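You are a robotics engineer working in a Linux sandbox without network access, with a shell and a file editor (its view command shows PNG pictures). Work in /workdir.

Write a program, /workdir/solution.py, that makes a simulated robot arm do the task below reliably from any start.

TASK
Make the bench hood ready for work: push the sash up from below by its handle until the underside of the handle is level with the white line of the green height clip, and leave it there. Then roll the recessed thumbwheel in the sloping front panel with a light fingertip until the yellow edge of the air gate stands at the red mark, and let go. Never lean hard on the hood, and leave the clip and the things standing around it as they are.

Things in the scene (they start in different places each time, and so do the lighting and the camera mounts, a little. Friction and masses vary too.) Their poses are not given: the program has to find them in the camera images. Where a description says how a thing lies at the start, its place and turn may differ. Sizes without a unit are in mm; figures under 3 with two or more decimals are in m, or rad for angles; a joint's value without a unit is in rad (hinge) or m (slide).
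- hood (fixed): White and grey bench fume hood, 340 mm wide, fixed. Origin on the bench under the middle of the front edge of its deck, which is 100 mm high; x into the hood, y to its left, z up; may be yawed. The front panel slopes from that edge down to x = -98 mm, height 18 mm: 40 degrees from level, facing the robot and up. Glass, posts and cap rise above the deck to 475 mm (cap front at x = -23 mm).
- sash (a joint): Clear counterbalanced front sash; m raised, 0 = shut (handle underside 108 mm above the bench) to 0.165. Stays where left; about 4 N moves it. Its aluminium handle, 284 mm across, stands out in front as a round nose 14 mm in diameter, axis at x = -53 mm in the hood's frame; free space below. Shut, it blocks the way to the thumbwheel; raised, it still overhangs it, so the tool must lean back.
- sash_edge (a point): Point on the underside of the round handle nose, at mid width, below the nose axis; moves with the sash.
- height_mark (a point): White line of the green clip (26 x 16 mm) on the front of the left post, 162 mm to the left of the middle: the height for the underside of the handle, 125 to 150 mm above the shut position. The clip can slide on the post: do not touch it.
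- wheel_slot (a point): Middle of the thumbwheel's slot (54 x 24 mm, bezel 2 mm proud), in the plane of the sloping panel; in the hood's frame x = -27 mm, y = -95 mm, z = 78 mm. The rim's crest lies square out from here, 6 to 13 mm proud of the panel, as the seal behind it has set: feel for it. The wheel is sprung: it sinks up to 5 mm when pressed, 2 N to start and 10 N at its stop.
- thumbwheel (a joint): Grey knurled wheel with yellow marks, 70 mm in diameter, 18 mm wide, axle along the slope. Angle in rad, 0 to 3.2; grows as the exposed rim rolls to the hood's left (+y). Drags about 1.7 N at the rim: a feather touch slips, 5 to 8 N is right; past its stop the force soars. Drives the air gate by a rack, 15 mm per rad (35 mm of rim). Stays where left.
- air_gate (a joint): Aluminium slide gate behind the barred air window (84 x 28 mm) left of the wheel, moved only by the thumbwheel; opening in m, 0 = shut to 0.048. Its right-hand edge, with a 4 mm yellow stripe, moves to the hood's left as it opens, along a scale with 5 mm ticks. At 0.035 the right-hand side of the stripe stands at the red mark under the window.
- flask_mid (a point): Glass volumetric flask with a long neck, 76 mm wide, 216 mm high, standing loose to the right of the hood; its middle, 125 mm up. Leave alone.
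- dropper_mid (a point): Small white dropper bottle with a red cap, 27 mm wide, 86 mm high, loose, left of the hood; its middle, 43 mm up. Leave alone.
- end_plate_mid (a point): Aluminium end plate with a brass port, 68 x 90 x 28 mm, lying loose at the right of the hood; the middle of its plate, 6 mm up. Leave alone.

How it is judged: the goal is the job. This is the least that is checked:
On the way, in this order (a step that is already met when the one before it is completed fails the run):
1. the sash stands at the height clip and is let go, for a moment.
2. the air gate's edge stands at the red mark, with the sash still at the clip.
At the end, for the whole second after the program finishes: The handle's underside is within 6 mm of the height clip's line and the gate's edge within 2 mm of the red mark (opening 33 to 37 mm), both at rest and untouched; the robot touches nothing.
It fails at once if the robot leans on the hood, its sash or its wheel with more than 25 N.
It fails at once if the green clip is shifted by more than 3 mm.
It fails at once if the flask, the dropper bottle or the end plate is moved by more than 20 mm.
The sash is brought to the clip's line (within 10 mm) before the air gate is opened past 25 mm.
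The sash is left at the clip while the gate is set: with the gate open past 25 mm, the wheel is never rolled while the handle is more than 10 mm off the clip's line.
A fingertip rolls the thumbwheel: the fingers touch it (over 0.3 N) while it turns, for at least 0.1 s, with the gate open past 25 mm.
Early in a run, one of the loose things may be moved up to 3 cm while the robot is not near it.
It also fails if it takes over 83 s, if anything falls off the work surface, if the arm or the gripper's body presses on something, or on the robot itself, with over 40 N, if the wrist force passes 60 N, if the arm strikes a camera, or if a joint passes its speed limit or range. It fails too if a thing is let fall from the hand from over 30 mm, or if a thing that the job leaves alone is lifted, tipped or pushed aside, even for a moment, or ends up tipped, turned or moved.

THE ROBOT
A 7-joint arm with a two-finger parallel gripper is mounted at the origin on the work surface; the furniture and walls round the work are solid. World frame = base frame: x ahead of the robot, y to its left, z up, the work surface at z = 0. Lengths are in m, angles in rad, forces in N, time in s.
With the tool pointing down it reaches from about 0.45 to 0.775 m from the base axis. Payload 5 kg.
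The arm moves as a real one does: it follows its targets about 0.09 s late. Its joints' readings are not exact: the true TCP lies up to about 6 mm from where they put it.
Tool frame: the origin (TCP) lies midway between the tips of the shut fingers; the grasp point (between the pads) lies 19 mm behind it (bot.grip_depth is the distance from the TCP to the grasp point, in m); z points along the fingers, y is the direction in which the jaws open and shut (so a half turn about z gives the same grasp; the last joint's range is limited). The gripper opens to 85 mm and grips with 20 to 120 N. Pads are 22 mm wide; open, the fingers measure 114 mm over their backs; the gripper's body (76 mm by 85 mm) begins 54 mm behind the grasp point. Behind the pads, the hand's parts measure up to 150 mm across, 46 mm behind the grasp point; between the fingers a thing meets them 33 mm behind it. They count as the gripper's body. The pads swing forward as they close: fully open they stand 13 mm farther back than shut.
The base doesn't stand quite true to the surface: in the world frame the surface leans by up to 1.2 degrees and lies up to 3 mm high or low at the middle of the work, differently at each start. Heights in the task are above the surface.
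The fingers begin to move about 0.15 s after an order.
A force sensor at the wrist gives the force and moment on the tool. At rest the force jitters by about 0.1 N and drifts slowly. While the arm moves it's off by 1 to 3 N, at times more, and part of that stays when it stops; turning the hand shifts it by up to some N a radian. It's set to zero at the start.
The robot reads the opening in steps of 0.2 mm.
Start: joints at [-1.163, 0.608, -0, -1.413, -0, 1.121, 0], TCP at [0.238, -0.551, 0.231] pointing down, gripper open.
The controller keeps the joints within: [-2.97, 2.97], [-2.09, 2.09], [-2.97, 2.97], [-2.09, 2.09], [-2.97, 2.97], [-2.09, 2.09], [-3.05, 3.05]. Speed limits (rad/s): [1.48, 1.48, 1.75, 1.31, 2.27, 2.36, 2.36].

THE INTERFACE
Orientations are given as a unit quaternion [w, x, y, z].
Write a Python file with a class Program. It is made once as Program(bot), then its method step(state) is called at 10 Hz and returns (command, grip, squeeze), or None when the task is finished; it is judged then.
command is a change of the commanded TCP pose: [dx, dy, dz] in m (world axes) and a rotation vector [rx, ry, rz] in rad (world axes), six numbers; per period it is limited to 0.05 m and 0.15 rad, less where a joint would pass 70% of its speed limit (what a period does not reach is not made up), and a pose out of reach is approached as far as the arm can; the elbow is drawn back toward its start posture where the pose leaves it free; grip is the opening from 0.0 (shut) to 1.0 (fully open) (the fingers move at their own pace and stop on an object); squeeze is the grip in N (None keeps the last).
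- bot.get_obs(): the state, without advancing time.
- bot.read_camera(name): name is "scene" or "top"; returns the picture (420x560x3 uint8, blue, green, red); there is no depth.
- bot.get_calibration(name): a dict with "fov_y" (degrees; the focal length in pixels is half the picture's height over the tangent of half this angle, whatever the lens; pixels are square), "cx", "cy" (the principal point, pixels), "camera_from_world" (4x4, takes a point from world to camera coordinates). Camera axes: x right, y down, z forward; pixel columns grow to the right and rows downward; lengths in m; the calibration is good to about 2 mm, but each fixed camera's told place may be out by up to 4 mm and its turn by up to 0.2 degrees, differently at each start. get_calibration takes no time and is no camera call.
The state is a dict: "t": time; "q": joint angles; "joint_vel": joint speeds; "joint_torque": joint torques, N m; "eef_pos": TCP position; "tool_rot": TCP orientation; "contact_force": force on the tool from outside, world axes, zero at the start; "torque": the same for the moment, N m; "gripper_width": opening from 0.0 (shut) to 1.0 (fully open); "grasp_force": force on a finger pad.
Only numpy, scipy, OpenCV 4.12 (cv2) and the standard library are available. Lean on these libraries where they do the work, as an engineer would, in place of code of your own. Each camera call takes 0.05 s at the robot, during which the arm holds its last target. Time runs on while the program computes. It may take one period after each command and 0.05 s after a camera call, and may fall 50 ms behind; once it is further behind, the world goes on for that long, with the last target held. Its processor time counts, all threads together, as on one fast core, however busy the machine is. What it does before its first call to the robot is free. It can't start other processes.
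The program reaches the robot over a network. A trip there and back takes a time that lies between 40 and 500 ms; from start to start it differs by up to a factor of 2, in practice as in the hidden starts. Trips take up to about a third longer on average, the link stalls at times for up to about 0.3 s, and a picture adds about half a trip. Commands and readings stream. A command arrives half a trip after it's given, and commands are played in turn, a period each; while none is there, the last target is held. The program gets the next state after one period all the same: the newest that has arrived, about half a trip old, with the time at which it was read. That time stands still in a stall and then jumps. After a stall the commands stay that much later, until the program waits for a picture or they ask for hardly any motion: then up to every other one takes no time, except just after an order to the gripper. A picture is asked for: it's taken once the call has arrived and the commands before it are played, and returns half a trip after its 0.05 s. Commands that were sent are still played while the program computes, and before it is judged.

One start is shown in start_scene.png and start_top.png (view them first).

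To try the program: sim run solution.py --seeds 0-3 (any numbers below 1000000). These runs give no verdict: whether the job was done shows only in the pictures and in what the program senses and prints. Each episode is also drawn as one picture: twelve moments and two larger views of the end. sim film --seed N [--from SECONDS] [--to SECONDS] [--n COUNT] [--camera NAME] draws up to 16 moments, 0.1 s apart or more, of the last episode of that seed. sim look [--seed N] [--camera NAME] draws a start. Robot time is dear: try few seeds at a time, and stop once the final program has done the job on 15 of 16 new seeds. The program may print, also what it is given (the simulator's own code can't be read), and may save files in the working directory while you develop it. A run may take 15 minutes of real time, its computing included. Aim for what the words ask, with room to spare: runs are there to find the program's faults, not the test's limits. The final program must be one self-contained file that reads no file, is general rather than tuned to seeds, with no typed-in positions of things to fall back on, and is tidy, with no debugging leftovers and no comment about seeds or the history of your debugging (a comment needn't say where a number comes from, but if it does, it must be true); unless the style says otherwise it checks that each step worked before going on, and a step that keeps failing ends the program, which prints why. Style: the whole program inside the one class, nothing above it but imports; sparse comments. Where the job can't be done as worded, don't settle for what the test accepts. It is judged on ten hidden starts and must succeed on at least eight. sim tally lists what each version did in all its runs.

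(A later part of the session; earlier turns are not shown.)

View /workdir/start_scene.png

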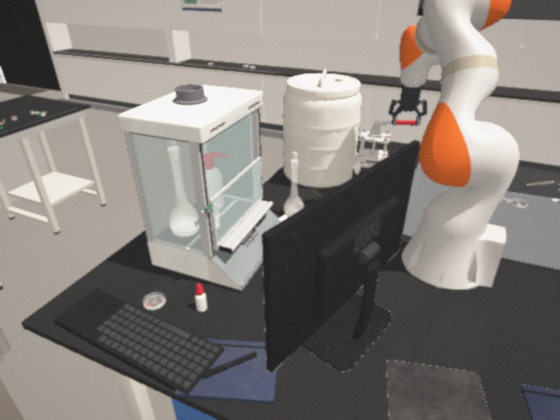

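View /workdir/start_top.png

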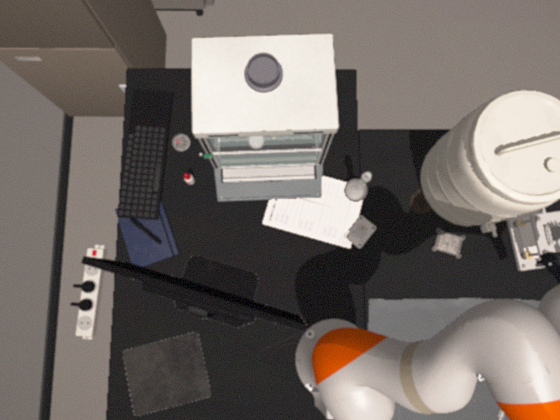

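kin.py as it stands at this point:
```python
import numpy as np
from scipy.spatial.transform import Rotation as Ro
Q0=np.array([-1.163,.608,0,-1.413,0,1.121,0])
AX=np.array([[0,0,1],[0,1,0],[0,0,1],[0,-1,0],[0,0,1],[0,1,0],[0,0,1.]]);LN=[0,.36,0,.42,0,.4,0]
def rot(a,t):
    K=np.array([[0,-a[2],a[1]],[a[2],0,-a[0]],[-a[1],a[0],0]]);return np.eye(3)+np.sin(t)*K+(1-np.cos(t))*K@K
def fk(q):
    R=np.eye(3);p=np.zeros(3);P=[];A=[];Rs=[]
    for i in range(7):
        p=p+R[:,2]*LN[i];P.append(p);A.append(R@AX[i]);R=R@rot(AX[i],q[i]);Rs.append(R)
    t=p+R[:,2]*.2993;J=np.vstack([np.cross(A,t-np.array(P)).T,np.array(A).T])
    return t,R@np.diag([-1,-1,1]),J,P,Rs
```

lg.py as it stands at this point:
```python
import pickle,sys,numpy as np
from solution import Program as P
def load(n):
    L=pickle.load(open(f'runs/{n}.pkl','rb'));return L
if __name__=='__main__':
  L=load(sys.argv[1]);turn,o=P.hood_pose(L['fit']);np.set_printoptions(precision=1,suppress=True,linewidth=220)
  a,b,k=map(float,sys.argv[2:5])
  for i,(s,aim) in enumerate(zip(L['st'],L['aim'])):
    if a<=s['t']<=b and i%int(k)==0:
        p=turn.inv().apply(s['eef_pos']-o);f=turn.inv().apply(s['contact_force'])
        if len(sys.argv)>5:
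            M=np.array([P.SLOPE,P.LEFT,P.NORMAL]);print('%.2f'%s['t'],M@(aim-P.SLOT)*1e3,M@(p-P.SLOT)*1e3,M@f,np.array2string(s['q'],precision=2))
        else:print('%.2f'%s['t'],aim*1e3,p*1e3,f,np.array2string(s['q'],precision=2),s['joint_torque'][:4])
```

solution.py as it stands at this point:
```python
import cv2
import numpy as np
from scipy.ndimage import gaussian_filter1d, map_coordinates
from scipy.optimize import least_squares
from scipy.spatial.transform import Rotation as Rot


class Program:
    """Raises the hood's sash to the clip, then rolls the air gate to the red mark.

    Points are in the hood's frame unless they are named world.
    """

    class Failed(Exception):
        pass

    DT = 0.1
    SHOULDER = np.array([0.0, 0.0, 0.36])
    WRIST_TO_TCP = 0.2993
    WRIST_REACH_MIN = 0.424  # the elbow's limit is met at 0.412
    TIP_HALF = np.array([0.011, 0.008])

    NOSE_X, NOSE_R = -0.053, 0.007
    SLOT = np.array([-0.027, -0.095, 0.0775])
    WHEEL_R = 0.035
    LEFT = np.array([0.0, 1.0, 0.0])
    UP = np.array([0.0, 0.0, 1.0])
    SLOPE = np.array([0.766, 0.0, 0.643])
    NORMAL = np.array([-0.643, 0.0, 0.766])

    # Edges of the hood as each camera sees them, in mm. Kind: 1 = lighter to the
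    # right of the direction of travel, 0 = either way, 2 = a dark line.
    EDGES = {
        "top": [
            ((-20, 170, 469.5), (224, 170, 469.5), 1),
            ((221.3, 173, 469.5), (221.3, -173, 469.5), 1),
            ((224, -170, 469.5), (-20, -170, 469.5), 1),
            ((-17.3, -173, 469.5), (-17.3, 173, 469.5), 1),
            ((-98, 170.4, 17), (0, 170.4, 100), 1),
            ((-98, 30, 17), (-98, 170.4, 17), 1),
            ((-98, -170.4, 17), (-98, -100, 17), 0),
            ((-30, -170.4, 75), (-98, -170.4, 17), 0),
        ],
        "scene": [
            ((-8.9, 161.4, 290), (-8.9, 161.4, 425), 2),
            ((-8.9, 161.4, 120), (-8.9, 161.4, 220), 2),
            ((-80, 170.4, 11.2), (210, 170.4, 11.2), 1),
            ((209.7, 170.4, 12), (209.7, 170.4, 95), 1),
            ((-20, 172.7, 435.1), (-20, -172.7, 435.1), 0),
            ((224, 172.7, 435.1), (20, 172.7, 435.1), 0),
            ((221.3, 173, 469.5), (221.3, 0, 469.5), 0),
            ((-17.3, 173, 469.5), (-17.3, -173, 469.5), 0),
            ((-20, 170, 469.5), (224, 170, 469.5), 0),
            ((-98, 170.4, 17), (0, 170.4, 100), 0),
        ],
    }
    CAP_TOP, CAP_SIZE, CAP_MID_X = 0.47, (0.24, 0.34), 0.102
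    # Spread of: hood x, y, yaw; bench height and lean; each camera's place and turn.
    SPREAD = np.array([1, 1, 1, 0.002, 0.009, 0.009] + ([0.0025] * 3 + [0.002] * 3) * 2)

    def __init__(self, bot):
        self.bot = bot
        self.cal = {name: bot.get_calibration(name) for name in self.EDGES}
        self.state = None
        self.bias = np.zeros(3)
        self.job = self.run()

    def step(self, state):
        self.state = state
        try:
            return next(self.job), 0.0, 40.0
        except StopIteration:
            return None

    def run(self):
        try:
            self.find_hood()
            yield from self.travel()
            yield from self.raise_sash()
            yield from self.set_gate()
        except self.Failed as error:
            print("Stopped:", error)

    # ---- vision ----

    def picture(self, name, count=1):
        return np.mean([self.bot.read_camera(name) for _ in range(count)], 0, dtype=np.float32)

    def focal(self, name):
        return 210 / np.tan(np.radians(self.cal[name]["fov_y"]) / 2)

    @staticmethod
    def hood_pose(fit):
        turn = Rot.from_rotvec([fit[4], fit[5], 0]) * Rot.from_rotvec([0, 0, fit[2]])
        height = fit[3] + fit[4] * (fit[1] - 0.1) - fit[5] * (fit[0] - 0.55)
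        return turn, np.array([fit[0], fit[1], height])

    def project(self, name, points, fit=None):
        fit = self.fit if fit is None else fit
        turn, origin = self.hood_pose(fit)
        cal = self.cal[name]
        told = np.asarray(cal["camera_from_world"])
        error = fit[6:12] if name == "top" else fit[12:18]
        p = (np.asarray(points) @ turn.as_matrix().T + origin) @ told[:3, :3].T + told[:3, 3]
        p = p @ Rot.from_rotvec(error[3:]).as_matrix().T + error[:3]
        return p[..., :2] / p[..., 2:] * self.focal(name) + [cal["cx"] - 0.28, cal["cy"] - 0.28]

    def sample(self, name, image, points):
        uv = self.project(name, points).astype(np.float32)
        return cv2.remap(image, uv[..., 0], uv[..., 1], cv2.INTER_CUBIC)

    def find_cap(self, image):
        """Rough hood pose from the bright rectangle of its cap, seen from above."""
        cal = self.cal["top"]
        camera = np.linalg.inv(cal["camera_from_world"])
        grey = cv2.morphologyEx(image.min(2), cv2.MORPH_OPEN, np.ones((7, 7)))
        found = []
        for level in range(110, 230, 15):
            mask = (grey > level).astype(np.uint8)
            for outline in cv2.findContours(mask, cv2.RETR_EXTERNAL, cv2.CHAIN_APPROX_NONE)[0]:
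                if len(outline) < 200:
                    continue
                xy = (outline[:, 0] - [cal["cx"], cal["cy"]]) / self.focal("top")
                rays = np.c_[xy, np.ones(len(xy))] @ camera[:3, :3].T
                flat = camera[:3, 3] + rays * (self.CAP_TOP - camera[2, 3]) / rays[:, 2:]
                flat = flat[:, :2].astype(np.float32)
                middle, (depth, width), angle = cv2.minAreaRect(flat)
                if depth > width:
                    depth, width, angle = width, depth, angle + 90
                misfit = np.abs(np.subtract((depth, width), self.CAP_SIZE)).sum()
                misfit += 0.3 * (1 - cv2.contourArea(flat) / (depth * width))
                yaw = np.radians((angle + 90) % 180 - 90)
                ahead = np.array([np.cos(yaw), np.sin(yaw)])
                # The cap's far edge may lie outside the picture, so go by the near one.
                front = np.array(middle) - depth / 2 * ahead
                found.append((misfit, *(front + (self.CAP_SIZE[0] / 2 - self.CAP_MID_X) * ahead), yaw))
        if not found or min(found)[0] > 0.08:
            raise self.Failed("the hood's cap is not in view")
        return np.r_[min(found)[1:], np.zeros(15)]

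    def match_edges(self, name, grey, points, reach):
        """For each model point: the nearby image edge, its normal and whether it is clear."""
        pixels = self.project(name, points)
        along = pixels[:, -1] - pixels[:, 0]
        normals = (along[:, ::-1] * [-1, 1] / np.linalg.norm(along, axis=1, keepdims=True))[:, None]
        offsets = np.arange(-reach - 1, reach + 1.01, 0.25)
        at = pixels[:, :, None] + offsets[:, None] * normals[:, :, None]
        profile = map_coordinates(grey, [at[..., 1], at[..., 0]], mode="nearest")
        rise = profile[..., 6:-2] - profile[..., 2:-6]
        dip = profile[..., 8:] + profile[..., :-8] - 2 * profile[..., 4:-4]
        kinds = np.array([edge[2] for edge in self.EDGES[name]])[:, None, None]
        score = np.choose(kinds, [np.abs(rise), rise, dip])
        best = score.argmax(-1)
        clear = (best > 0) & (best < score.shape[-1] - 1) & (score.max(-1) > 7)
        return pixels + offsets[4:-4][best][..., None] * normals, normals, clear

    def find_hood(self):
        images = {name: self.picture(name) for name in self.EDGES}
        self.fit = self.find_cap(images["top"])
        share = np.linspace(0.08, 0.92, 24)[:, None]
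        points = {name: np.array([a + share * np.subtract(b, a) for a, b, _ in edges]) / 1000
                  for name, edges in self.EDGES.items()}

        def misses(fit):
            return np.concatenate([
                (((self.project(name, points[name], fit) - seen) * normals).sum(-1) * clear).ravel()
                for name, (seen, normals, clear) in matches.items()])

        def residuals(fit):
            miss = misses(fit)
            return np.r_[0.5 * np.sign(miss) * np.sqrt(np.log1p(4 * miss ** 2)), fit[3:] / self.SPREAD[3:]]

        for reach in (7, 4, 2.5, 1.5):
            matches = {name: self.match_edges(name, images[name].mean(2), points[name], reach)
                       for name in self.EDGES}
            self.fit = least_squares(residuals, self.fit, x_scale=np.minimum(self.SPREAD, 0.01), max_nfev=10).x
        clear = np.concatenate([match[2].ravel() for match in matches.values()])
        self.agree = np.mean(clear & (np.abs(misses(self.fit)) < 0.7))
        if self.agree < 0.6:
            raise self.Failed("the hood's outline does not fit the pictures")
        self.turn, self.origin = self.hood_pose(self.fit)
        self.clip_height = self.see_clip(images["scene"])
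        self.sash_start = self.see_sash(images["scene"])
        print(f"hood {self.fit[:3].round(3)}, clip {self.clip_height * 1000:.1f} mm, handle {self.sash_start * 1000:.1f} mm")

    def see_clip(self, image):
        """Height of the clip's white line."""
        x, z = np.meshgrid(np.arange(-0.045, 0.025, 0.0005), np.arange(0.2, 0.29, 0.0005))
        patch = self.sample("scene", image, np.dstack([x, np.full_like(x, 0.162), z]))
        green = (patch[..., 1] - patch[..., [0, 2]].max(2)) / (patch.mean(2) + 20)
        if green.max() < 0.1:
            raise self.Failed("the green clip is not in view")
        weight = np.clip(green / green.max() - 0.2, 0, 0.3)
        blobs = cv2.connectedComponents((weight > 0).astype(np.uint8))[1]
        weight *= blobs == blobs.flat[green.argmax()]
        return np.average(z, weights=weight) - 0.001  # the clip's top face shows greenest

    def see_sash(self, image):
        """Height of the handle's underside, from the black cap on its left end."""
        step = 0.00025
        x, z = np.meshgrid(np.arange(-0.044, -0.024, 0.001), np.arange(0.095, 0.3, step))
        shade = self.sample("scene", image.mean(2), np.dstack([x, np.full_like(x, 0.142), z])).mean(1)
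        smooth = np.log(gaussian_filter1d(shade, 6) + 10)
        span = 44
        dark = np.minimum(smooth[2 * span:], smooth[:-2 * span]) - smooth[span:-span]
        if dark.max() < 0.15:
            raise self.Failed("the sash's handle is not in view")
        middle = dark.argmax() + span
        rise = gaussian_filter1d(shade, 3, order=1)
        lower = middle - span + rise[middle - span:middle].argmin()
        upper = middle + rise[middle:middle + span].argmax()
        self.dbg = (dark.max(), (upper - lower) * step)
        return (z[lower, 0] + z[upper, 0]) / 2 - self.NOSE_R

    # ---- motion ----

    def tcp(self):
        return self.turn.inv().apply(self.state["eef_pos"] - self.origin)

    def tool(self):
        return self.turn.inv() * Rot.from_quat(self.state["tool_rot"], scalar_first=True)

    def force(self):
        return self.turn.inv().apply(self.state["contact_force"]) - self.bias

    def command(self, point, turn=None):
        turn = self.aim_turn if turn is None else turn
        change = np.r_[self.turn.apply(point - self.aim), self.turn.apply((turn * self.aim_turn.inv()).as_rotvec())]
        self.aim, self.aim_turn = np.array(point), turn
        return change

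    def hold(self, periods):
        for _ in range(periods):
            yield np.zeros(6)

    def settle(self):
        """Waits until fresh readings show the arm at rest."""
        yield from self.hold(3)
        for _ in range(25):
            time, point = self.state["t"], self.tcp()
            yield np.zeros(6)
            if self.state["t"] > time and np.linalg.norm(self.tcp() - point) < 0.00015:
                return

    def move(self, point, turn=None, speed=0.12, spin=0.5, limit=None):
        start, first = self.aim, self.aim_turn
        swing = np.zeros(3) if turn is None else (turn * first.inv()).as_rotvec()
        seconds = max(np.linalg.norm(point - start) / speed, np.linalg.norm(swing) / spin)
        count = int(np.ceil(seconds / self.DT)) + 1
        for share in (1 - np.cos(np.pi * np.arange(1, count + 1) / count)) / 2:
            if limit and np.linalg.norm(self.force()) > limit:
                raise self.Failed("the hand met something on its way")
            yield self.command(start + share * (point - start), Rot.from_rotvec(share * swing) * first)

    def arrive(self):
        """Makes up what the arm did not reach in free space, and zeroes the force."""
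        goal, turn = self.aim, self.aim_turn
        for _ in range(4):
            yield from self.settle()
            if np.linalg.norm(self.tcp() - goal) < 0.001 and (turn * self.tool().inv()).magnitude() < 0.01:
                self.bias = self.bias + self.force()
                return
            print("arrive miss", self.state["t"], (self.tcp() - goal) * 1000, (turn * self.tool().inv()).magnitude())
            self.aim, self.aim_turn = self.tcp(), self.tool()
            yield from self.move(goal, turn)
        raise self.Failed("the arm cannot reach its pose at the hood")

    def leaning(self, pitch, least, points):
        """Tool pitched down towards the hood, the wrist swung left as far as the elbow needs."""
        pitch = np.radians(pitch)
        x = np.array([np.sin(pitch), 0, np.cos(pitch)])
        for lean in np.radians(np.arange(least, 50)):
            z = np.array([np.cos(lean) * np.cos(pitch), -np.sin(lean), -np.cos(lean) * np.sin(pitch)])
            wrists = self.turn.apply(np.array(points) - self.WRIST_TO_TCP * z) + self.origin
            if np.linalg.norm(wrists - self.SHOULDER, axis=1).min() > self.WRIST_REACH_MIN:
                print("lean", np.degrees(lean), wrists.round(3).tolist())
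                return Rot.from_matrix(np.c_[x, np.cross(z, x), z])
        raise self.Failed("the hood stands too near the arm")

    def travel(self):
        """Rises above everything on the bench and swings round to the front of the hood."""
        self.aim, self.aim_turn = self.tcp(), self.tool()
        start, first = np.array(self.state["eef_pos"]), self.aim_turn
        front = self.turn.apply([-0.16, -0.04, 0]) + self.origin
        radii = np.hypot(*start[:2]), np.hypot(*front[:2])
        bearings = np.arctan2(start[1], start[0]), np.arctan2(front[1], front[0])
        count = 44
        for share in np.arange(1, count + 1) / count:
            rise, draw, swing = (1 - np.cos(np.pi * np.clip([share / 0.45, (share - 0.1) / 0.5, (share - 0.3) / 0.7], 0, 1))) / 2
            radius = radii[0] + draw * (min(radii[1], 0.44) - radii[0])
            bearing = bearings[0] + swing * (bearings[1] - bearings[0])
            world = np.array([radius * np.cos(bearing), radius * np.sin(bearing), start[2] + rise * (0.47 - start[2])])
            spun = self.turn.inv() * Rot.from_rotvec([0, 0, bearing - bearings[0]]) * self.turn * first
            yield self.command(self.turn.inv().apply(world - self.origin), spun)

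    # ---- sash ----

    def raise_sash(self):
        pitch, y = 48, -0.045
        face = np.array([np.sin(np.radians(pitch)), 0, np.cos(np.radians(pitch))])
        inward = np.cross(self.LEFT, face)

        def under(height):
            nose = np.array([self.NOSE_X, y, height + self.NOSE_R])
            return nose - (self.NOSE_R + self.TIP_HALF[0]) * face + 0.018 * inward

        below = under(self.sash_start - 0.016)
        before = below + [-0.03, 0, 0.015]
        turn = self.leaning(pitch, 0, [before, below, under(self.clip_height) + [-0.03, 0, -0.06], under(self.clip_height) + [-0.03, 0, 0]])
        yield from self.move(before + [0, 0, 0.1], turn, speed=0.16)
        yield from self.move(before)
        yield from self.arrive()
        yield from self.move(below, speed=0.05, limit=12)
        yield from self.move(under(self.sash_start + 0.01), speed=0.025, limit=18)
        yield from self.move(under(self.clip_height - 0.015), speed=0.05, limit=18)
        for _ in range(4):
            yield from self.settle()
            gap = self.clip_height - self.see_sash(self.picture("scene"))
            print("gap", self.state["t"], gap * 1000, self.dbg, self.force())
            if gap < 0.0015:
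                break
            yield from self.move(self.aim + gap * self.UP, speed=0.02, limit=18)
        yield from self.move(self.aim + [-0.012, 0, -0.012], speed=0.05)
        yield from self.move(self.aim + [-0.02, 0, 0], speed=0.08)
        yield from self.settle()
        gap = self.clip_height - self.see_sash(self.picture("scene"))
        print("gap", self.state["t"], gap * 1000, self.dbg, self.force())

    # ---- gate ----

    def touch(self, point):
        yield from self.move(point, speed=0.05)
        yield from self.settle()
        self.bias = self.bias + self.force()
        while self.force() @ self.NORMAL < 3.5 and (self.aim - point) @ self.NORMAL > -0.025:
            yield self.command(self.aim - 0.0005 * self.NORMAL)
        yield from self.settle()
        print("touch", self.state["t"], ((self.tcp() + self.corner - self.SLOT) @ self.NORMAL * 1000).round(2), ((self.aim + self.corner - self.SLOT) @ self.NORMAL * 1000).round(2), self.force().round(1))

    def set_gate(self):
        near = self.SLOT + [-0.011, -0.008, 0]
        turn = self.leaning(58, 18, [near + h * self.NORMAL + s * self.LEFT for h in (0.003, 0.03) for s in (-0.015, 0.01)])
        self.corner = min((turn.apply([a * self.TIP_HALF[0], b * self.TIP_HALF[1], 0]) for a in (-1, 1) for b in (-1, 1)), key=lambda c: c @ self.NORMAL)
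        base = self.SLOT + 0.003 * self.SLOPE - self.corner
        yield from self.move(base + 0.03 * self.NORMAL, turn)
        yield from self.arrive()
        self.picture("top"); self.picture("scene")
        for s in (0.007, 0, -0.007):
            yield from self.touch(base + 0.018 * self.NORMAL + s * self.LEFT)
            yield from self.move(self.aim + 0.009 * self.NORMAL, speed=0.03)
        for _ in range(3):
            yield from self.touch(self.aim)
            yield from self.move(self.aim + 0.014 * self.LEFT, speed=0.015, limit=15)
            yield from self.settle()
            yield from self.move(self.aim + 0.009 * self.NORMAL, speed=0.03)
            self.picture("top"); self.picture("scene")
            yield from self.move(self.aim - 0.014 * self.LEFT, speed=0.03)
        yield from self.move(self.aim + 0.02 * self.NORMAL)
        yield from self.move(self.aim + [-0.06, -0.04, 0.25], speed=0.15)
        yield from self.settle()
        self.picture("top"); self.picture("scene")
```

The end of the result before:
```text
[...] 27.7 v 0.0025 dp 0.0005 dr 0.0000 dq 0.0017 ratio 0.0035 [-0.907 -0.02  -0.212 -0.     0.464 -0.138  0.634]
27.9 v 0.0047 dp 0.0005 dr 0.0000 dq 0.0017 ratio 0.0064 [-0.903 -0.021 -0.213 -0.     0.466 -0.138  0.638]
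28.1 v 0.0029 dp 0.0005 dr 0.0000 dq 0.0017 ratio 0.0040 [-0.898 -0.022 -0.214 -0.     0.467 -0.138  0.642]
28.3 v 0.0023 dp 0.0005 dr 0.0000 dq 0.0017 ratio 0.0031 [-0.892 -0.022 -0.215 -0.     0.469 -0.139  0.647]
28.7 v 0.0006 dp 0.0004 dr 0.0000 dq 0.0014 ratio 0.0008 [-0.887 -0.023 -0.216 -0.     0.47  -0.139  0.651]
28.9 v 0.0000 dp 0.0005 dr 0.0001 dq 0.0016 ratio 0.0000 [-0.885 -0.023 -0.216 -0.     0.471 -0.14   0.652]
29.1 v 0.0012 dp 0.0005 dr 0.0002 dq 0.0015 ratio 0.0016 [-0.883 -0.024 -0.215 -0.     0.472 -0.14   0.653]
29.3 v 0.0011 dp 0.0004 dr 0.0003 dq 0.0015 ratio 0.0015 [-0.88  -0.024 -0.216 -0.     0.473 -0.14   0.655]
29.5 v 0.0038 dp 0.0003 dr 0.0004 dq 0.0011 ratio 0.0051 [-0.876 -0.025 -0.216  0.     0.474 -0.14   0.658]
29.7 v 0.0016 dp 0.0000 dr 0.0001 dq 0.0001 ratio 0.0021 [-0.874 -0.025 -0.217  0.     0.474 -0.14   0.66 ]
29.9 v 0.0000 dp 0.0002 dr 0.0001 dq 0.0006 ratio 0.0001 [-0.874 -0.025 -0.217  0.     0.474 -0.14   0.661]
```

```bash
cd /workdir; cat > ik.py <<'E'
from kin import *;import pickle
from solution import Program as P
np.set_printoptions(precision=2,suppress=True,linewidth=200)
def ikstep(q,p,R,g):
    for it in range(4):
        t,Rq,J,*_=fk(q);e=np.r_[p-t,Ro.from_matrix(R@Rq.T).as_rotvec()];Ji=J.T@np.linalg.inv(J@J.T+1e-5*np.eye(6));d=Q0-q;d[0]=0
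        q=q+Ji@e+((np.eye(7)-Ji@J)@d*g if it==0 else 0)
    return q
MA,MB=np.array([.139,.105,.415]),np.array([.289,.615,.427])
MP=np.array([MA+(MB-MA)*s-[0,0,h] for s in np.linspace(0,1,40) for h in np.linspace(0,.3,16)])
def seg(P,a,b):
    t=np.clip((P-a)@(b-a)/((b-a)@(b-a)),0,1);return np.linalg.norm(P-a-t[:,None]*(b-a),axis=1).min()
def clear(q):
    t,R,J,Pj,_=fk(q);return np.array([seg(MP,Pj[1],Pj[3]),seg(MP,Pj[3],Pj[5]),seg(MP,Pj[5],t)])*1e3
if __name__=='__main__':
  L=pickle.load(open('runs/174636.pkl','rb'));print('seed0 end',clear(L['st'][-1]['q']))
  g,X=pickle.load(open('ba.pkl','rb'))
  for i in(0,2,3,8,9,11):
    turn,o=P.hood_pose(X[i])
    for name,pt,pitch,least in(('sash',[-.06,-.045,.09],48,0),('sashup',[-.06,-.045,.23],48,0),('wheel',[-.042,-.103,.083],58,18)):
      a=np.radians(pitch);x=np.array([np.sin(a),0,np.cos(a)]);p=turn.apply(pt)+o
      for lean in np.radians(np.arange(least,50)):
        z=np.array([np.cos(lean)*np.cos(a),-np.sin(lean),-np.cos(lean)*np.sin(a)])
        if np.linalg.norm(p-.2993*turn.apply(z)-P.SHOULDER)>.424:break
      for roll in(0,-90,180):
        R=turn.as_matrix()@np.c_[x,np.cross(z,x),z]@rot([0,0,1],np.radians(roll));q=np.array([.5,.7,.1,-2,-1.2,.8,2-np.radians(abs(roll))])
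        q=ikstep(q,p,R,0);q=ikstep(q,p,R,0)
        for _ in range(100):q=ikstep(q,p,R,.15)
        print(i,name,round(np.degrees(lean)),roll,q,clear(q).round(),fk(q)[3][3])
E
python3 ik.py
```

```text
seed0 end [ 89.44 115.09 195.92]
0 sash 23 0 [ 1.54  1.16 -1.07 -2.06  0.41  0.31  0.81] [136.   4. 125.] [0.01 0.39 0.53]
0 sash 23 -90 [ 1.4   0.98 -0.85 -2.06 -0.45  0.31  0.01] [122.  11. 125.] [0.06 0.34 0.59]
0 sash 23 180 [ 0.87  0.75 -0.19 -2.06 -1.3   0.7  -0.92] [ 96.  83. 125.] [0.18 0.22 0.67]
0 sashup 23 0 [ 1.67  0.9  -1.31 -2.05  0.15  0.52  0.8 ] [149.  73. 126.] [-0.03  0.33  0.62]
0 sashup 23 -90 [ 1.04  0.43 -0.4  -2.05 -0.98  0.8   0.18] [140. 115. 126.] [0.09 0.15 0.74]
0 sashup 23 180 [ 0.73  0.4  -0.03 -2.05 -1.11  0.91 -1.3 ] [139. 120. 126.] [0.12 0.11 0.75]
0 wheel 24 0 [ 1.28  1.   -0.96 -2.05  0.29  0.3   0.65] [107.  53. 189.] [0.1  0.34 0.59]
0 wheel 24 -90 [ 1.07  0.82 -0.67 -2.05 -0.62  0.35 -0.11] [ 98.  97. 189.] [0.15 0.27 0.65]
0 wheel 24 180 [ 0.58  0.69 -0.07 -2.05 -1.24  0.66 -1.22] [100. 148. 189.] [0.22 0.15 0.68]
2 sash 12 0 [ 1.49  1.05 -0.98 -2.05  0.5   0.13  0.66] [130.   4. 123.] [0.03 0.36 0.57]
2 sash 12 -90 [ 1.42  0.97 -0.88 -2.05 -0.33  0.12 -0.13] [125.  13. 123.] [0.05 0.34 0.6 ]
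2 sash 12 180 [ 0.88  0.72 -0.19 -2.05 -1.51  0.56 -0.78] [ 99.  83. 123.] [0.18 0.21 0.68]
2 sashup 11 0 [ 1.65  0.78 -1.25 -2.05  0.24  0.36  0.69] [149.  89. 126.] [-0.02  0.3   0.66]
2 sashup 11 -90 [ 1.09  0.41 -0.45 -2.05 -1.02  0.58  0.18] [143. 118. 126.] [0.08 0.15 0.74]
2 sashup 11 180 [ 0.73  0.38 -0.02 -2.05 -1.19  0.71 -1.28] [142. 123. 126.] [0.12 0.1  0.75]
2 wheel 18 0 [ 1.27  0.96 -0.9  -1.98  0.3   0.29  0.64] [108.  62. 190.] [0.1  0.33 0.6 ]
2 wheel 18 -90 [ 1.06  0.81 -0.61 -1.98 -0.59  0.32 -0.15] [ 99. 102. 190.] [0.15 0.26 0.65]
2 wheel 18 180 [ 0.62  0.7  -0.05 -1.98 -1.22  0.6  -1.25] [ 98. 147. 190.] [0.22 0.16 0.68]
3 sash 0 0 [-0.78  1.23  1.17 -2.05 -2.32  0.92  1.65] [172. 284. 289.] [ 0.28 -0.28  0.5 ]
3 sash 0 -90 [-0.63  1.    0.92 -2.05 -2.34  0.72  0.34] [167. 278. 289.] [ 0.29 -0.21  0.59]
3 sash 0 180 [-0.39  0.82  0.6  -2.05 -2.47  0.53 -0.88] [151. 261. 289.] [ 0.28 -0.12  0.65]
3 sashup 0 0 [-0.58  0.53  0.85 -2.04 -1.77  0.39  1.63] [166. 261. 288.] [ 0.18 -0.12  0.72]
3 sashup 0 -90 [-0.38  0.44  0.58 -2.04 -1.77  0.27  0.14] [160. 255. 288.] [ 0.17 -0.07  0.74]
3 sashup 0 180 [-0.14  0.4   0.29 -2.04 -1.83  0.15 -1.31] [154. 249. 288.] [ 0.16 -0.02  0.75]
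3 wheel 18 0 [ 0.64  0.87 -0.63 -1.84  0.17  0.06  0.22] [ 69. 204. 342.] [0.26 0.19 0.63]
3 wheel 18 -90 [ 0.59  0.85 -0.56 -1.84 -0.66  0.07 -0.56] [ 74. 212. 342.] [0.26 0.18 0.64]
3 wheel 18 180 [ 0.27  0.76 -0.13 -1.84 -1.5   0.31 -1.46] [102. 249. 342.] [0.28 0.08 0.66]
8 sash 16 0 [ 0.35  0.75  0.32 -2.05 -1.83  0.81  2.24] [ 99. 145. 155.] [0.27 0.1  0.67]
8 sash 16 -90 [ 0.53  0.72  0.11 -2.05 -1.8   0.68  0.72] [ 96. 131. 155.] [0.24 0.14 0.68]
8 sash 16 180 [ 0.71  0.72 -0.1  -2.05 -1.77  0.56 -0.81] [ 95. 117. 155.] [0.21 0.18 0.68]
8 sashup 15 0 [ 1.51  0.71 -1.16 -2.05  0.19  0.23  0.49] [141. 113. 158.] [0.02 0.27 0.68]
8 sashup 15 -90 [ 0.96  0.41 -0.41 -2.05 -1.16  0.47  0.07] [140. 143. 158.] [0.1  0.14 0.74]
8 sashup 15 180 [ 0.64  0.39 -0.02 -2.05 -1.31  0.6  -1.41] [141. 150. 158.] [0.13 0.09 0.75]
8 wheel 18 0 [ 1.08  0.89 -0.79 -1.97  0.25  0.13  0.39] [ 92. 108. 228.] [0.15 0.29 0.62]
8 wheel 18 -90 [ 0.97  0.82 -0.64 -1.97 -0.61  0.15 -0.39] [ 91. 127. 228.] [0.17 0.25 0.65]
8 wheel 18 180 [ 0.54  0.7  -0.09 -1.97 -1.41  0.45 -1.35] [ 98. 175. 228.] [0.23 0.14 0.68]
9 sash 18 0 [ 0.03  0.8   0.51 -2.05 -1.96  0.88  2.13] [117. 199. 208.] [0.3  0.01 0.65]
9 sash 18 -90 [ 0.25  0.74  0.24 -2.05 -1.93  0.72  0.65] [106. 183. 208.] [0.27 0.07 0.67]
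9 sash 18 180 [ 0.48  0.72 -0.03 -2.05 -1.91  0.57 -0.83] [ 97. 166. 208.] [0.25 0.13 0.67]
9 sashup 16 0 [ 1.27  0.65 -1.06 -2.05  0.16  0.15  0.35] [129. 153. 212.] [0.08 0.24 0.7 ]
9 sashup 16 -90 [ 0.76  0.41 -0.39 -2.05 -1.26  0.38  0.03] [138. 183. 212.] [0.12 0.12 0.74]
9 sashup 16 180 [ 0.45  0.39 -0.03 -2.05 -1.39  0.5  -1.47] [141. 191. 212.] [0.14 0.07 0.75]
9 wheel 18 0 [ 0.83  0.85 -0.69 -1.95  0.19  0.06  0.25] [ 78. 163. 283.] [0.21 0.23 0.64]
9 wheel 18 -90 [ 0.77  0.82 -0.61 -1.95 -0.63  0.07 -0.52] [ 81. 172. 283.] [0.22 0.22 0.65]
9 wheel 18 180 [ 0.38  0.72 -0.11 -1.95 -1.52  0.36 -1.39] [102. 215. 283.] [0.26 0.1  0.68]
11 sash 20 0 [ 1.5   1.15 -1.05 -2.05  0.44  0.24  0.75] [131.   5. 135.] [0.03 0.38 0.53]
11 sash 20 -90 [ 1.39  1.01 -0.88 -2.05 -0.41  0.24 -0.06] [120.  13. 135.] [0.06 0.35 0.58]
11 sash 20 180 [ 0.86  0.75 -0.21 -2.05 -1.38  0.66 -0.89] [ 94.  90. 135.] [0.19 0.22 0.67]
11 sashup 20 0 [ 1.63  0.88 -1.29 -2.04  0.17  0.46  0.76] [147.  78. 134.] [-0.02  0.32  0.63]
11 sashup 20 -90 [ 1.04  0.45 -0.42 -2.04 -1.01  0.73  0.17] [139. 121. 134.] [0.09 0.16 0.74]
11 sashup 20 180 [ 0.72  0.41 -0.04 -2.04 -1.15  0.85 -1.3 ] [138. 127. 134.] [0.13 0.11 0.74]
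11 wheel 19 0 [ 1.21  0.95 -0.91 -2.06  0.32  0.21  0.56] [101.  73. 199.] [0.12 0.32 0.6 ]
11 wheel 19 -90 [ 1.06  0.83 -0.71 -2.06 -0.56  0.24 -0.21] [ 97. 104. 199.] [0.15 0.27 0.64]
11 wheel 19 180 [ 0.56  0.68 -0.09 -2.06 -1.33  0.57 -1.19] [101. 156. 199.] [0.22 0.14 0.69]
```

```bash
cd /workdir; cat > scan.py <<'E'
from ik import *
g,X=pickle.load(open('ba.pkl','rb'))
def eq(i,pt,pitch,least,roll,reach=.42):
    turn,o=P.hood_pose(X[i]);a=np.radians(pitch);x=np.array([np.sin(a),0,np.cos(a)]);p=turn.apply(pt)+o
    for lean in np.radians(np.arange(least,50)):
        z=np.array([np.cos(lean)*np.cos(a),-np.sin(lean),-np.cos(lean)*np.sin(a)])
        if np.linalg.norm(p-.2993*turn.apply(z)-P.SHOULDER)>reach:break
    R=turn.as_matrix()@np.c_[x,np.cross(z,x),z]@rot([0,0,1],np.radians(roll));q=np.array([.5,.7,.1,-2,-1.2,.8,2+np.radians(roll)])
    q=ikstep(ikstep(q,p,R,0),p,R,0)
    for _ in range(40):q=ikstep(q,p,R,.3)
    return q,clear(q),np.degrees(lean)
def show(name,pt,pitch,least,roll):
    r=[eq(i,pt,pitch,least,roll) for i in range(12)];Q=np.array([a[0] for a in r]);C=np.array([a[1] for a in r])
    print(name,'pitch',pitch,'least',least,'roll',roll,'clear',C.min(0).round(),'q6',Q[:,5].min().round(2),'q7',Q[:,6].min().round(2),'q3',Q[:,2].min().round(2),Q[:,2].max().round(2),'lean',np.array([a[2] for a in r]).round().astype(int))
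if __name__=='__main__':
  for y in(-.045,-.11):
    for pitch in(48,54):
      for roll in(-180,-205,-225):show('sash %.3f'%y,[-.056,y,.09],pitch,15,roll)
  for pitch in(52,58):
    for least in(15,25):
      for roll in(-180,-225,-270):show('wheel',[-.042,-.103,.083],pitch,least,roll)
E
python3 scan.py
```

```text
sash -0.045 pitch 48 least 15 roll -180 clear [ 86.  76. 116.] q6 0.48 q7 -0.93 q3 -0.21 0.08 lean [22 25 15 15 15 15 15 17 15 15 15 18]
sash -0.045 pitch 48 least 15 roll -205 clear [ 86.  79. 116.] q6 0.46 q7 -1.36 q3 -0.21 -0.02 lean [22 25 15 15 15 15 15 17 15 15 15 18]
sash -0.045 pitch 48 least 15 roll -225 clear [ 86.  80. 116.] q6 0.44 q7 -1.71 q3 -0.23 -0.1 lean [22 25 15 15 15 15 15 17 15 15 15 18]
sash -0.045 pitch 54 least 15 roll -180 clear [ 91. 103. 139.] q6 0.37 q7 -1.29 q3 -0.13 -0.07 lean [19 19 15 15 15 15 15 15 15 15 15 15]
sash -0.045 pitch 54 least 15 roll -205 clear [ 92. 106. 139.] q6 0.32 q7 -1.71 q3 -0.15 -0.03 lean [19 19 15 15 15 15 15 15 15 15 15 15]
sash -0.045 pitch 54 least 15 roll -225 clear [ 93. 108. 139.] q6 0.28 q7 -2.06 q3 -0.23 0.01 lean [19 19 15 15 15 15 15 15 15 15 15 15]
sash -0.110 pitch 48 least 15 roll -180 clear [ 84.  87. 132.] q6 0.54 q7 -0.96 q3 -0.23 0.21 lean [32 32 21 15 20 15 24 27 23 22 15 28]
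sash -0.110 pitch 48 least 15 roll -205 clear [ 84.  92. 132.] q6 0.49 q7 -1.38 q3 -0.25 0.11 lean [32 32 21 15 20 15 24 27 23 22 15 28]
sash -0.110 pitch 48 least 15 roll -225 clear [ 84.  94. 132.] q6 0.45 q7 -1.72 q3 -0.26 0.01 lean [32 32 21 15 20 15 24 27 23 22 15 28]
sash -0.110 pitch 54 least 15 roll -180 clear [ 95. 113. 153.] q6 0.39 q7 -1.16 q3 -0.16 0.09 lean [29 27 18 15 16 15 18 25 17 15 15 25]
sash -0.110 pitch 54 least 15 roll -205 clear [ 95. 117. 153.] q6 0.34 q7 -1.59 q3 -0.17 -0.01 lean [29 27 18 15 16 15 18 25 17 15 15 25]
sash -0.110 pitch 54 least 15 roll -225 clear [ 95. 119. 153.] q6 0.3 q7 -1.94 q3 -0.18 -0.01 lean [29 27 18 15 16 15 18 25 17 15 15 25]
wheel pitch 52 least 15 roll -180 clear [ 91. 113. 157.] q6 0.41 q7 -1.05 q3 -0.18 0.11 lean [27 24 15 15 15 15 15 22 15 15 15 23]
wheel pitch 52 least 15 roll -225 clear [ 90. 118. 157.] q6 0.34 q7 -1.82 q3 -0.22 -0.07 lean [27 24 15 15 15 15 15 22 15 15 15 23]
wheel pitch 52 least 15 roll -270 clear [ 89. 121. 157.] q6 0.23 q7 -2.59 q3 -0.47 -0.0 lean [27 24 15 15 15 15 15 22 15 15 15 23]
wheel pitch 52 least 25 roll -180 clear [ 78. 111. 158.] q6 0.45 q7 -1.27 q3 -0.21 -0.14 lean [27 25 25 25 25 25 25 25 25 25 25 25]
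wheel pitch 52 least 25 roll -225 clear [ 80. 118. 158.] q6 0.39 q7 -2.04 q3 -0.3 -0.04 lean [27 25 25 25 25 25 25 25 25 25 25 25]
wheel pitch 52 least 25 roll -270 clear [ 76. 123. 158.] q6 0.34 q7 -2.81 q3 -0.38 0.04 lean [27 25 25 25 25 25 25 25 25 25 25 25]
wheel pitch 58 least 15 roll -180 clear [ 99. 140. 180.] q6 0.25 q7 -1.48 q3 -0.12 -0.01 lean [23 15 15 15 15 15 15 18 15 15 15 18]
wheel pitch 58 least 15 roll -225 clear [102. 146. 180.] q6 0.25 q7 -2.24 q3 -0.15 0.06 lean [23 15 15 15 15 15 15 18 15 15 15 18]
wheel pitch 58 least 15 roll -270 clear [ 93. 149. 180.] q6 0.04 q7 -3.01 q3 -0.6 0.12 lean [23 15 15 15 15 15 15 18 15 15 15 18]
wheel pitch 58 least 25 roll -180 clear [ 85. 138. 180.] q6 0.46 q7 -1.53 q3 -0.15 -0.04 lean [25 25 25 25 25 25 25 25 25 25 25 25]
wheel pitch 58 least 25 roll -225 clear [ 89. 145. 180.] q6 0.5 q7 -2.28 q3 -0.08 0.08 lean [25 25 25 25 25 25 25 25 25 25 25 25]
wheel pitch 58 least 25 roll -270 clear [ 90. 150. 180.] q6 0.52 q7 -3.06 q3 -0.04 0.16 lean [25 25 25 25 25 25 25 25 25 25 25 25]
```

```bash
cd /workdir; python3 - <<'E'
s=open('solution.py').read()
s=s.replace("WRIST_REACH_MIN = 0.424","WRIST_REACH_MIN = 0.42")
s=s.replace("x = np.array([np.sin(pitch), 0, np.cos(pitch)])\n        for lean","x = -np.array([np.sin(pitch), 0, np.cos(pitch)])\n        for lean")
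s=s.replace("Rot.from_rotvec([0, 0, bearing - bearings[0]])","Rot.from_rotvec([0, 0, bearing - bearings[0] + roll * 2.2])")
s=s.replace("rise, draw, swing = (1 - np.cos(np.pi * np.clip([share / 0.45, (share - 0.1) / 0.5, (share - 0.3) / 0.7], 0, 1))) / 2","rise, draw, swing, roll = (1 - np.cos(np.pi * np.clip([share / 0.45, (share - 0.1) / 0.5, (share - 0.3) / 0.7, (share - 0.2) / 0.8], 0, 1))) / 2")
s=s.replace("count = 44","count = 54")
a=s.index("    def raise_sash");b=s.index("    # ---- gate")
s=s[:a]+'''    def lift(self, rise, speed):
        """Pushes straight up, giving way when the handle bears against the fingers."""
        count = int(np.ceil(rise / speed / self.DT)) + 1
        for step in rise * -np.diff(np.cos(np.pi * np.arange(count + 1) / count)) / 2:
            force = self.force()
            if np.linalg.norm(force) > 19:
                raise self.Failed("the sash jams")
            yield self.command(self.aim + [2e-5 * min(force[0] + 7, 0), 0, step])

    def raise_sash(self):
        pitch, y = 54, -0.06
        face = np.array([np.sin(np.radians(pitch)), 0, np.cos(np.radians(pitch))])
        inward = np.cross(self.LEFT, face)

        def under(height):
            nose = np.array([self.NOSE_X, y, height + self.NOSE_R])
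            return nose - (self.NOSE_R + self.TIP_HALF[0]) * face + 0.018 * inward

        below = under(self.sash_start - 0.014)
        before = below + [-0.022, 0, 0.015]
        turn = self.leaning(pitch, 14, [before, before + 0.05 * self.UP])
        yield from self.move(before + [-0.01, 0, 0.13], turn, speed=0.16)
        yield from self.move(before)
        yield from self.arrive()
        yield from self.move(below, speed=0.05, limit=12)
        yield from self.lift(0.03, 0.025)
        yield from self.lift(self.clip_height - self.sash_start - 0.028, 0.05)
        for _ in range(4):
            yield from self.settle()
            height = self.see_sash(self.picture("scene"))
            gap = self.clip_height - height
            print("gap", self.state["t"], gap * 1000, self.dbg, self.force(), "offset", (self.tcp() - under(height)) @ face * 1000)
            if gap < 0.0015:
                break
            yield from self.lift(gap, 0.02)
        yield from self.move(self.aim + [-0.008, 0, -0.012], speed=0.05)
        yield from self.move(self.aim + [-0.01, 0, -0.02], speed=0.08)
        yield from self.settle()
        gap = self.clip_height - self.see_sash(self.picture("scene"))
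        print("gap", self.state["t"], gap * 1000, self.dbg, self.force())

'''+s[b:]
a=s.index("    def touch")
s=s[:a]+'''    def touch(self, point):
        yield from self.move(point, speed=0.05)
        yield from self.settle()
        self.bias = self.bias + self.force()
        while self.force() @ self.NORMAL < 1.2 and (self.aim - point) @ self.NORMAL > -0.025:
            lead = (self.tcp() - self.aim) @ self.NORMAL
            yield self.command(self.aim - 0.0004 * (lead < 0.0018) * self.NORMAL)
        at = self.tcp()
        yield self.command(self.aim + ((at - self.aim) @ self.NORMAL - 0.0008) * self.NORMAL)
        yield from self.settle()
        M = np.array([self.SLOPE, self.LEFT, self.NORMAL])
        print("touch", self.state["t"], (M @ (at + self.corner - self.SLOT) * 1000).round(2), (M @ (self.tcp() + self.corner - self.SLOT) * 1000).round(2), (M @ self.force()).round(1))

    def set_gate(self):
        near = self.SLOT + [-0.011, -0.008, 0]
        turn = self.leaning(60, 15, [near + h * self.NORMAL + s * self.LEFT for h in (0.003, 0.02) for s in (-0.012, 0.01)])
        self.corner = min((turn.apply([a * self.TIP_HALF[0], b * self.TIP_HALF[1], 0]) for a in (-1, 1) for b in (-1, 1)), key=lambda c: c @ self.NORMAL)
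        base = self.SLOT - self.corner
        yield from self.move(base + 0.025 * self.NORMAL, turn)
        yield from self.arrive()
        self.picture("top"); self.picture("scene")
        for s in (0.021, 0.017, 0.013, 0.009, 0.005, 0.001, -0.003, -0.007, -0.02):
            yield from self.touch(base + 0.017 * self.NORMAL + s * self.SLOPE)
            yield from self.move(base + 0.017 * self.NORMAL + s * self.SLOPE, speed=0.05)
        self.picture("top"); self.picture("scene")
'''
open('solution.py','w').write(s)
E
cat > wrap.txt <<'E'

import pickle as _pk
_P = Program
class _Bot:
    def __init__(s,b,o): s.b=b; s.o=o
    def __getattr__(s,n): return getattr(s.b,n)
    def read_camera(s,n):
        im=s.b.read_camera(n); s.o.put('im',(n,s.o.state['t'],im)); return im
class Program(_P):
    def __init__(s,bot):
        _P.__init__(s,_Bot(bot,s)); n=int(abs(s.cal['top']['camera_from_world'][0][3])*1e6); print('log',n)
        s.f=open('/workdir/runs/%d.pkl'%n,'wb'); s.put('cal',s.cal)
    def put(s,k,v): _pk.dump((k,v),s.f); s.f.flush()
    def step(s,st):
        try: r=_P.step(s,st)
        except Exception:
            import traceback; print(traceback.format_exc()); r=None
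        s.put('st',st); s.put('aim',getattr(s,'aim',np.zeros(3))); s.put('fit',s.fit)
        return r
E
mv runs/174636.pkl old174636.pkl
python3 - <<'E'
s=open('lg.py').read()
s=s.replace("    L=pickle.load(open(f'runs/{n}.pkl','rb'));return L","""    f=open(f'runs/{n}.pkl','rb');L=dict(im=[],st=[],aim=[])
    while 1:
        try:k,v=pickle.load(f)
        except EOFError:return L
        if k in('im','st','aim'):L[k].append(v)
        else:L[k]=v""")
open('lg.py','w').write(s)
E
cat > cl.py <<'E'
from lg import *;from ik import *
for n in sys.argv[1:]:
    S=load(n)['st'];Q=np.array([s['q'] for s in S]);C=np.array([clear(q) for q in Q[::3]]);print(n,'T %.1f'%S[-1]['t'],'clear',C.min(0).round(),'at',[round(S[3*i]['t']) for i in C.argmin(0)],'q4',Q[:,3].min().round(3),'q6',Q[:,5].min().round(2),'q7',Q[:,6].min().round(2),Q[:,6].max().round(2),'q3',Q[-1,2].round(2))
E
cat solution.py wrap.txt > dev.py; sim run dev.py --seeds 0-0; python3 cl.py 174636; python3 lg.py 174636 0 22 6
```

```text
seed 0: ran (68.19 s, 0.17 s of it while the program computed)
  peaks (forces smoothed over 0.04 s; joint_speed as a share of its limit): {'wrist_N': 20.96, 'joint_speed': 0.46}
  printed:
    log 174636
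    hood [ 0.55   0.168 -0.148], clip 245.0 mm, handle 116.5 mm
    lean 26.0 [[0.326, 0.27, 0.319], [0.325, 0.27, 0.369]]
    gap 14.125 23.470018013452886 (np.float32(0.9491229), np.float64(0.014)) [-5.15451487 -2.52511943 -4.21388543] offset 6.388215108127488
    gap 16.1583 0.09501801345287997 (np.float32(0.8611069), np.float64(0.014750000000000001)) [-5.4627627  -2.71216871 -4.54504852] offset 6.412453992362437
    gap 17.75 0.09501801345282446 (np.float32(0.84880733), np.float64(0.01525)) [-0.62961307  0.02924788 -0.31088932]
    lean 25.0 [[0.378, 0.202, 0.316], [0.381, 0.224, 0.316], [0.367, 0.204, 0.329], [0.37, 0.225, 0.329]]
    touch 24.8333 [20.97 -0.08  6.38] [20.91 -0.18  5.75] [-1.   1.5 16.6]
    touch 29.9333 [1.699e+01 1.000e-02 7.440e+00] [16.98 -0.14  6.77] [-0.3  0.9  8.7]
    touch 34.525 [13.   -0.05  7.53] [12.97 -0.1   6.84] [0.3 0.8 7.8]
    touch 38.9417 [ 8.99 -0.02  7.53] [ 8.94 -0.07  6.84] [-0.5  1.7  7.9]
    touch 43.2417 [ 4.98 -0.    7.52] [ 4.92 -0.06  6.82] [-0.8  0.9  8.3]
    touch 47.5333 [ 0.99 -0.    7.55] [ 0.95 -0.05  6.81] [-0.3  0.1  5.6]
    touch 52.3333 [-3.   -0.05  5.59] [-3.3  -0.07  4.85] [-5.5  0.3  2.7]
    touch 58.8417 [-7.01 -0.02 -1.28] [-7.03 -0.01 -1.95] [-0.1  2.8 13.4]
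    touch 65.5667 [-2.001e+01 -1.000e-02 -1.220e+00] [-2.005e+01  1.000e-02 -1.940e+00] [ 0.5  2.6 14. ]
seed 0 drawn, picture: /workdir/pics/film_15_0.png
1 run
174636 T 66.1 clear [ 92.  91. 125.] at [59, 60, 8] q4 -2.068 q6 0.36 q7 -2.18 0.0 q3 -0.63
0.00 [-202.9 -754.7  240. ] [-202.9 -754.7  239. ] [0. 0. 0.] [-1.16  0.61  0.   -1.41 -0.    1.12  0.  ] [ -0.2 -58.1  -0.6  24. ]
1.32 [-203.7 -752.8  284.6] [-203.  -754.5  250.7] [-0.5  0.  -0.6] [-1.16  0.6   0.   -1.4  -0.    1.15  0.  ] [ -0.2 -59.5  -0.6  25.1]
1.93 [-220.6 -724.5  371.1] [-208.1 -745.3  316.8] [ 0.9  0.4 -0.4] [-1.16  0.52  0.   -1.35 -0.    1.28 -0.  ] [ -0.2 -56.9  -0.5  25.3]
2.52 [-243.1 -667.3  449.8] [-231.7 -706.1  405.3] [-0.9 -0.4  0.1] [-1.17  0.36  0.01 -1.35 -0.    1.43 -0.06] [ -0.4 -48.3  -0.2  25.9]
3.12 [-213.3 -569.   475.6] [-237.4 -634.7  466.9] [-0.2 -0.2 -0.3] [-1.15  0.2   0.07 -1.4  -0.01  1.54 -0.29] [  1.4 -38.2   0.8  25.6]
3.73 [-154.2 -443.1  474.1] [-191.9 -523.   475.1] [-1.9 -0.8  0.1] [-1.03  0.08  0.18 -1.52 -0.01  1.55 -0.69] [  1.4 -30.4   0.5  26.7]
4.32 [-107.1 -294.   472.4] [-131.1 -390.4  473.5] [-0.8 -1.  -0. ] [-0.81  0.04  0.31 -1.56 -0.01  1.55 -1.15] [  1.4 -28.    0.4  26.6]
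4.92 [-114.2 -150.1  470.8] [-103.8 -237.   471.7] [ 0.4 -1.3  0.3] [-0.55  0.04  0.43 -1.56 -0.02  1.55 -1.61] [  0.8 -27.2   0.1  26.5]
5.52 [-146.6  -58.7  469.8] [-125.9 -108.8  470.3] [-0.6 -2.5  1.1] [-0.3   0.04  0.5  -1.56 -0.02  1.55 -1.96] [ -0.1 -26.5  -0.3  26.5]
6.12 [-158.8  -34.9  467.5] [-155.4  -41.9  469.6] [ 0.1 -1.3 -0.1] [-0.11  0.04  0.48 -1.56 -0.02  1.55 -2.16] [ -0.7 -26.6  -0.5  26.5]
6.72 [-133.8  -43.9  382.3] [-152.7  -37.1  447. ] [ 1.  -1.7  0.9] [ 0.02  0.04  0.41 -1.62 -0.09  1.47 -2.16] [  1.6 -26.6   0.8  24.5]
7.33 [-98.2 -56.7 260.7] [-118.7  -49.8  331.4] [ 1.1 -0.9  0.3] [ 0.23  0.14  0.39 -1.89 -0.54  1.16 -1.87] [ -0.1 -28.6   1.2  23.8]
7.91 [-88.3 -60.  220.6] [-91.3 -59.3 236.9] [ 0.1 -0.5  0.1] [ 0.48  0.36  0.26 -2.05 -1.01  1.04 -1.44] [ -2.8 -45.2   1.3  19.8]
8.52 [-81.5 -60.  131.9] [-86.1 -59.9 193. ] [-0.3 -1.1  0.9] [ 0.56  0.46  0.17 -2.06 -1.09  0.97 -1.31] [  0.4 -39.3   0.1  15.6]
9.12 [-79.  -60.   99.4] [-79.6 -60.  106.3] [ 0.4 -1.1  0.8] [ 0.66  0.67  0.04 -2.06 -1.21  0.84 -1.11] [ -0.6 -52.2  -1.   11.4]
9.72 [-70.4 -60.   93.5] [-79.  -60.   99.4] [ 0.4 -1.2  0.5] [ 0.68  0.68  0.01 -2.05 -1.21  0.82 -1.1 ] [ -0.4 -49.5  -1.5  10.9]
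10.32 [-57.  -60.   86.1] [-60.3 -60.   86.6] [ 0.5 -1.1  0.8] [ 0.69  0.73 -0.04 -2.01 -1.22  0.78 -1.11] [  0.2 -52.3  -2.2  10.6]
10.92 [-57.  -60.  104.7] [-57.  -60.   91.6] [ 0.7 -1.2  0.2] [ 0.71  0.72 -0.06 -2.01 -1.19  0.77 -1.14] [ -1.1 -52.   -2.9  11.2]
11.53 [-57.  -60.  114.9] [-57.  -60.  111.1] [-0.6 -1.6 -3.4] [ 0.71  0.67 -0.07 -2.01 -1.15  0.78 -1.2 ] [ -0.  -51.1  -3.7  13.4]
12.12 [-57.  -60.  137.4] [-57.1 -60.  119.6] [-0.6 -1.9 -3.6] [ 0.75  0.65 -0.12 -2.01 -1.11  0.77 -1.24] [ -0.5 -52.7  -4.1  14.2]
12.72 [-57.  -60.  178.7] [-57.2 -60.1 152.5] [-2.6 -3.  -3.7] [ 0.76  0.58 -0.13 -2.02 -1.05  0.8  -1.33] [  1.6 -50.4  -4.7  17.2]
13.32 [-57.  -60.  210.3] [-57.2 -60.3 193.3] [-4.  -4.4 -4. ] [ 0.78  0.49 -0.15 -2.01 -0.98  0.85 -1.44] [  0.1 -47.3  -3.5  20.2]
13.93 [-57.  -60.  214.8] [-57.3 -60.3 214.2] [-4.4 -4.5 -3.2] [ 0.79  0.45 -0.16 -2.   -0.95  0.88 -1.5 ] [  0.1 -45.1  -3.1  21.3]
14.86 [-57.  -60.  222.4] [-57.3 -60.3 215.4] [-4.6 -4.3 -3.9] [ 0.79  0.44 -0.17 -2.   -0.94  0.88 -1.5 ] [  0.4 -46.   -3.5  21.5]
15.44 [-57. -60. 237.] [-57.3 -60.4 227.9] [-4.6 -4.7 -3.9] [ 0.8   0.42 -0.17 -1.99 -0.93  0.9  -1.54] [ -1.  -45.3  -2.4  22.3]
16.04 [-57.  -60.  238.3] [-57.3 -60.4 238. ] [-4.9 -4.6 -3.7] [ 0.81  0.4  -0.19 -1.99 -0.91  0.91 -1.57] [  0.3 -43.9  -3.1  22.8]
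17.07 [-70.  -60.  216.3] [-62.3 -60.  230.3] [ 0.5 -1.   0.9] [ 0.83  0.41 -0.2  -2.   -0.91  0.9  -1.54] [ -1.7 -42.9  -3.1  18.9]
17.68 [-75.  -60.  206.3] [-74.9 -60.  206.4] [-0.1 -1.4 -0. ] [ 0.87  0.45 -0.22 -2.04 -0.93  0.86 -1.47] [ -1.9 -43.7  -3.2  17.3]
18.59 [-64.6 -81.1 150.2] [-72.8 -64.2 194.9] [-0.4 -0.8  1.5] [ 0.86  0.47 -0.23 -2.04 -0.94  0.83 -1.46] [ -2.6 -38.8  -4.1  15.6]
19.17 [ -54.3 -102.3   94.1] [-59.1 -92.2 120.7] [ 0.3 -1.4  0.6] [ 0.79  0.62 -0.26 -2.06 -0.99  0.65 -1.43] [  1.4 -47.7  -5.6  13.1]
20.43 [ -49.  -102.3   95.9] [ -54.3 -102.3   94.1] [ 0.8 -0.9  0.8] [ 0.79  0.68 -0.3  -2.05 -0.99  0.57 -1.43] [ -0.5 -48.2  -6.2  11.5]
21.03 [ -33.1 -102.3  101.5] [ -37.2 -102.2  100. ] [ 0.4 -1.2  0.4] [ 0.76  0.68 -0.3  -2.01 -0.96  0.58 -1.49] [  0.2 -49.   -6.1  11.9]
21.63 [ -32.  -102.3  100.2] [ -33.  -102.2  101.4] [ 0.2 -1.2  0.5] [ 0.75  0.68 -0.3  -2.   -0.95  0.58 -1.51] [ -0.6 -48.9  -6.3  12.7]
```

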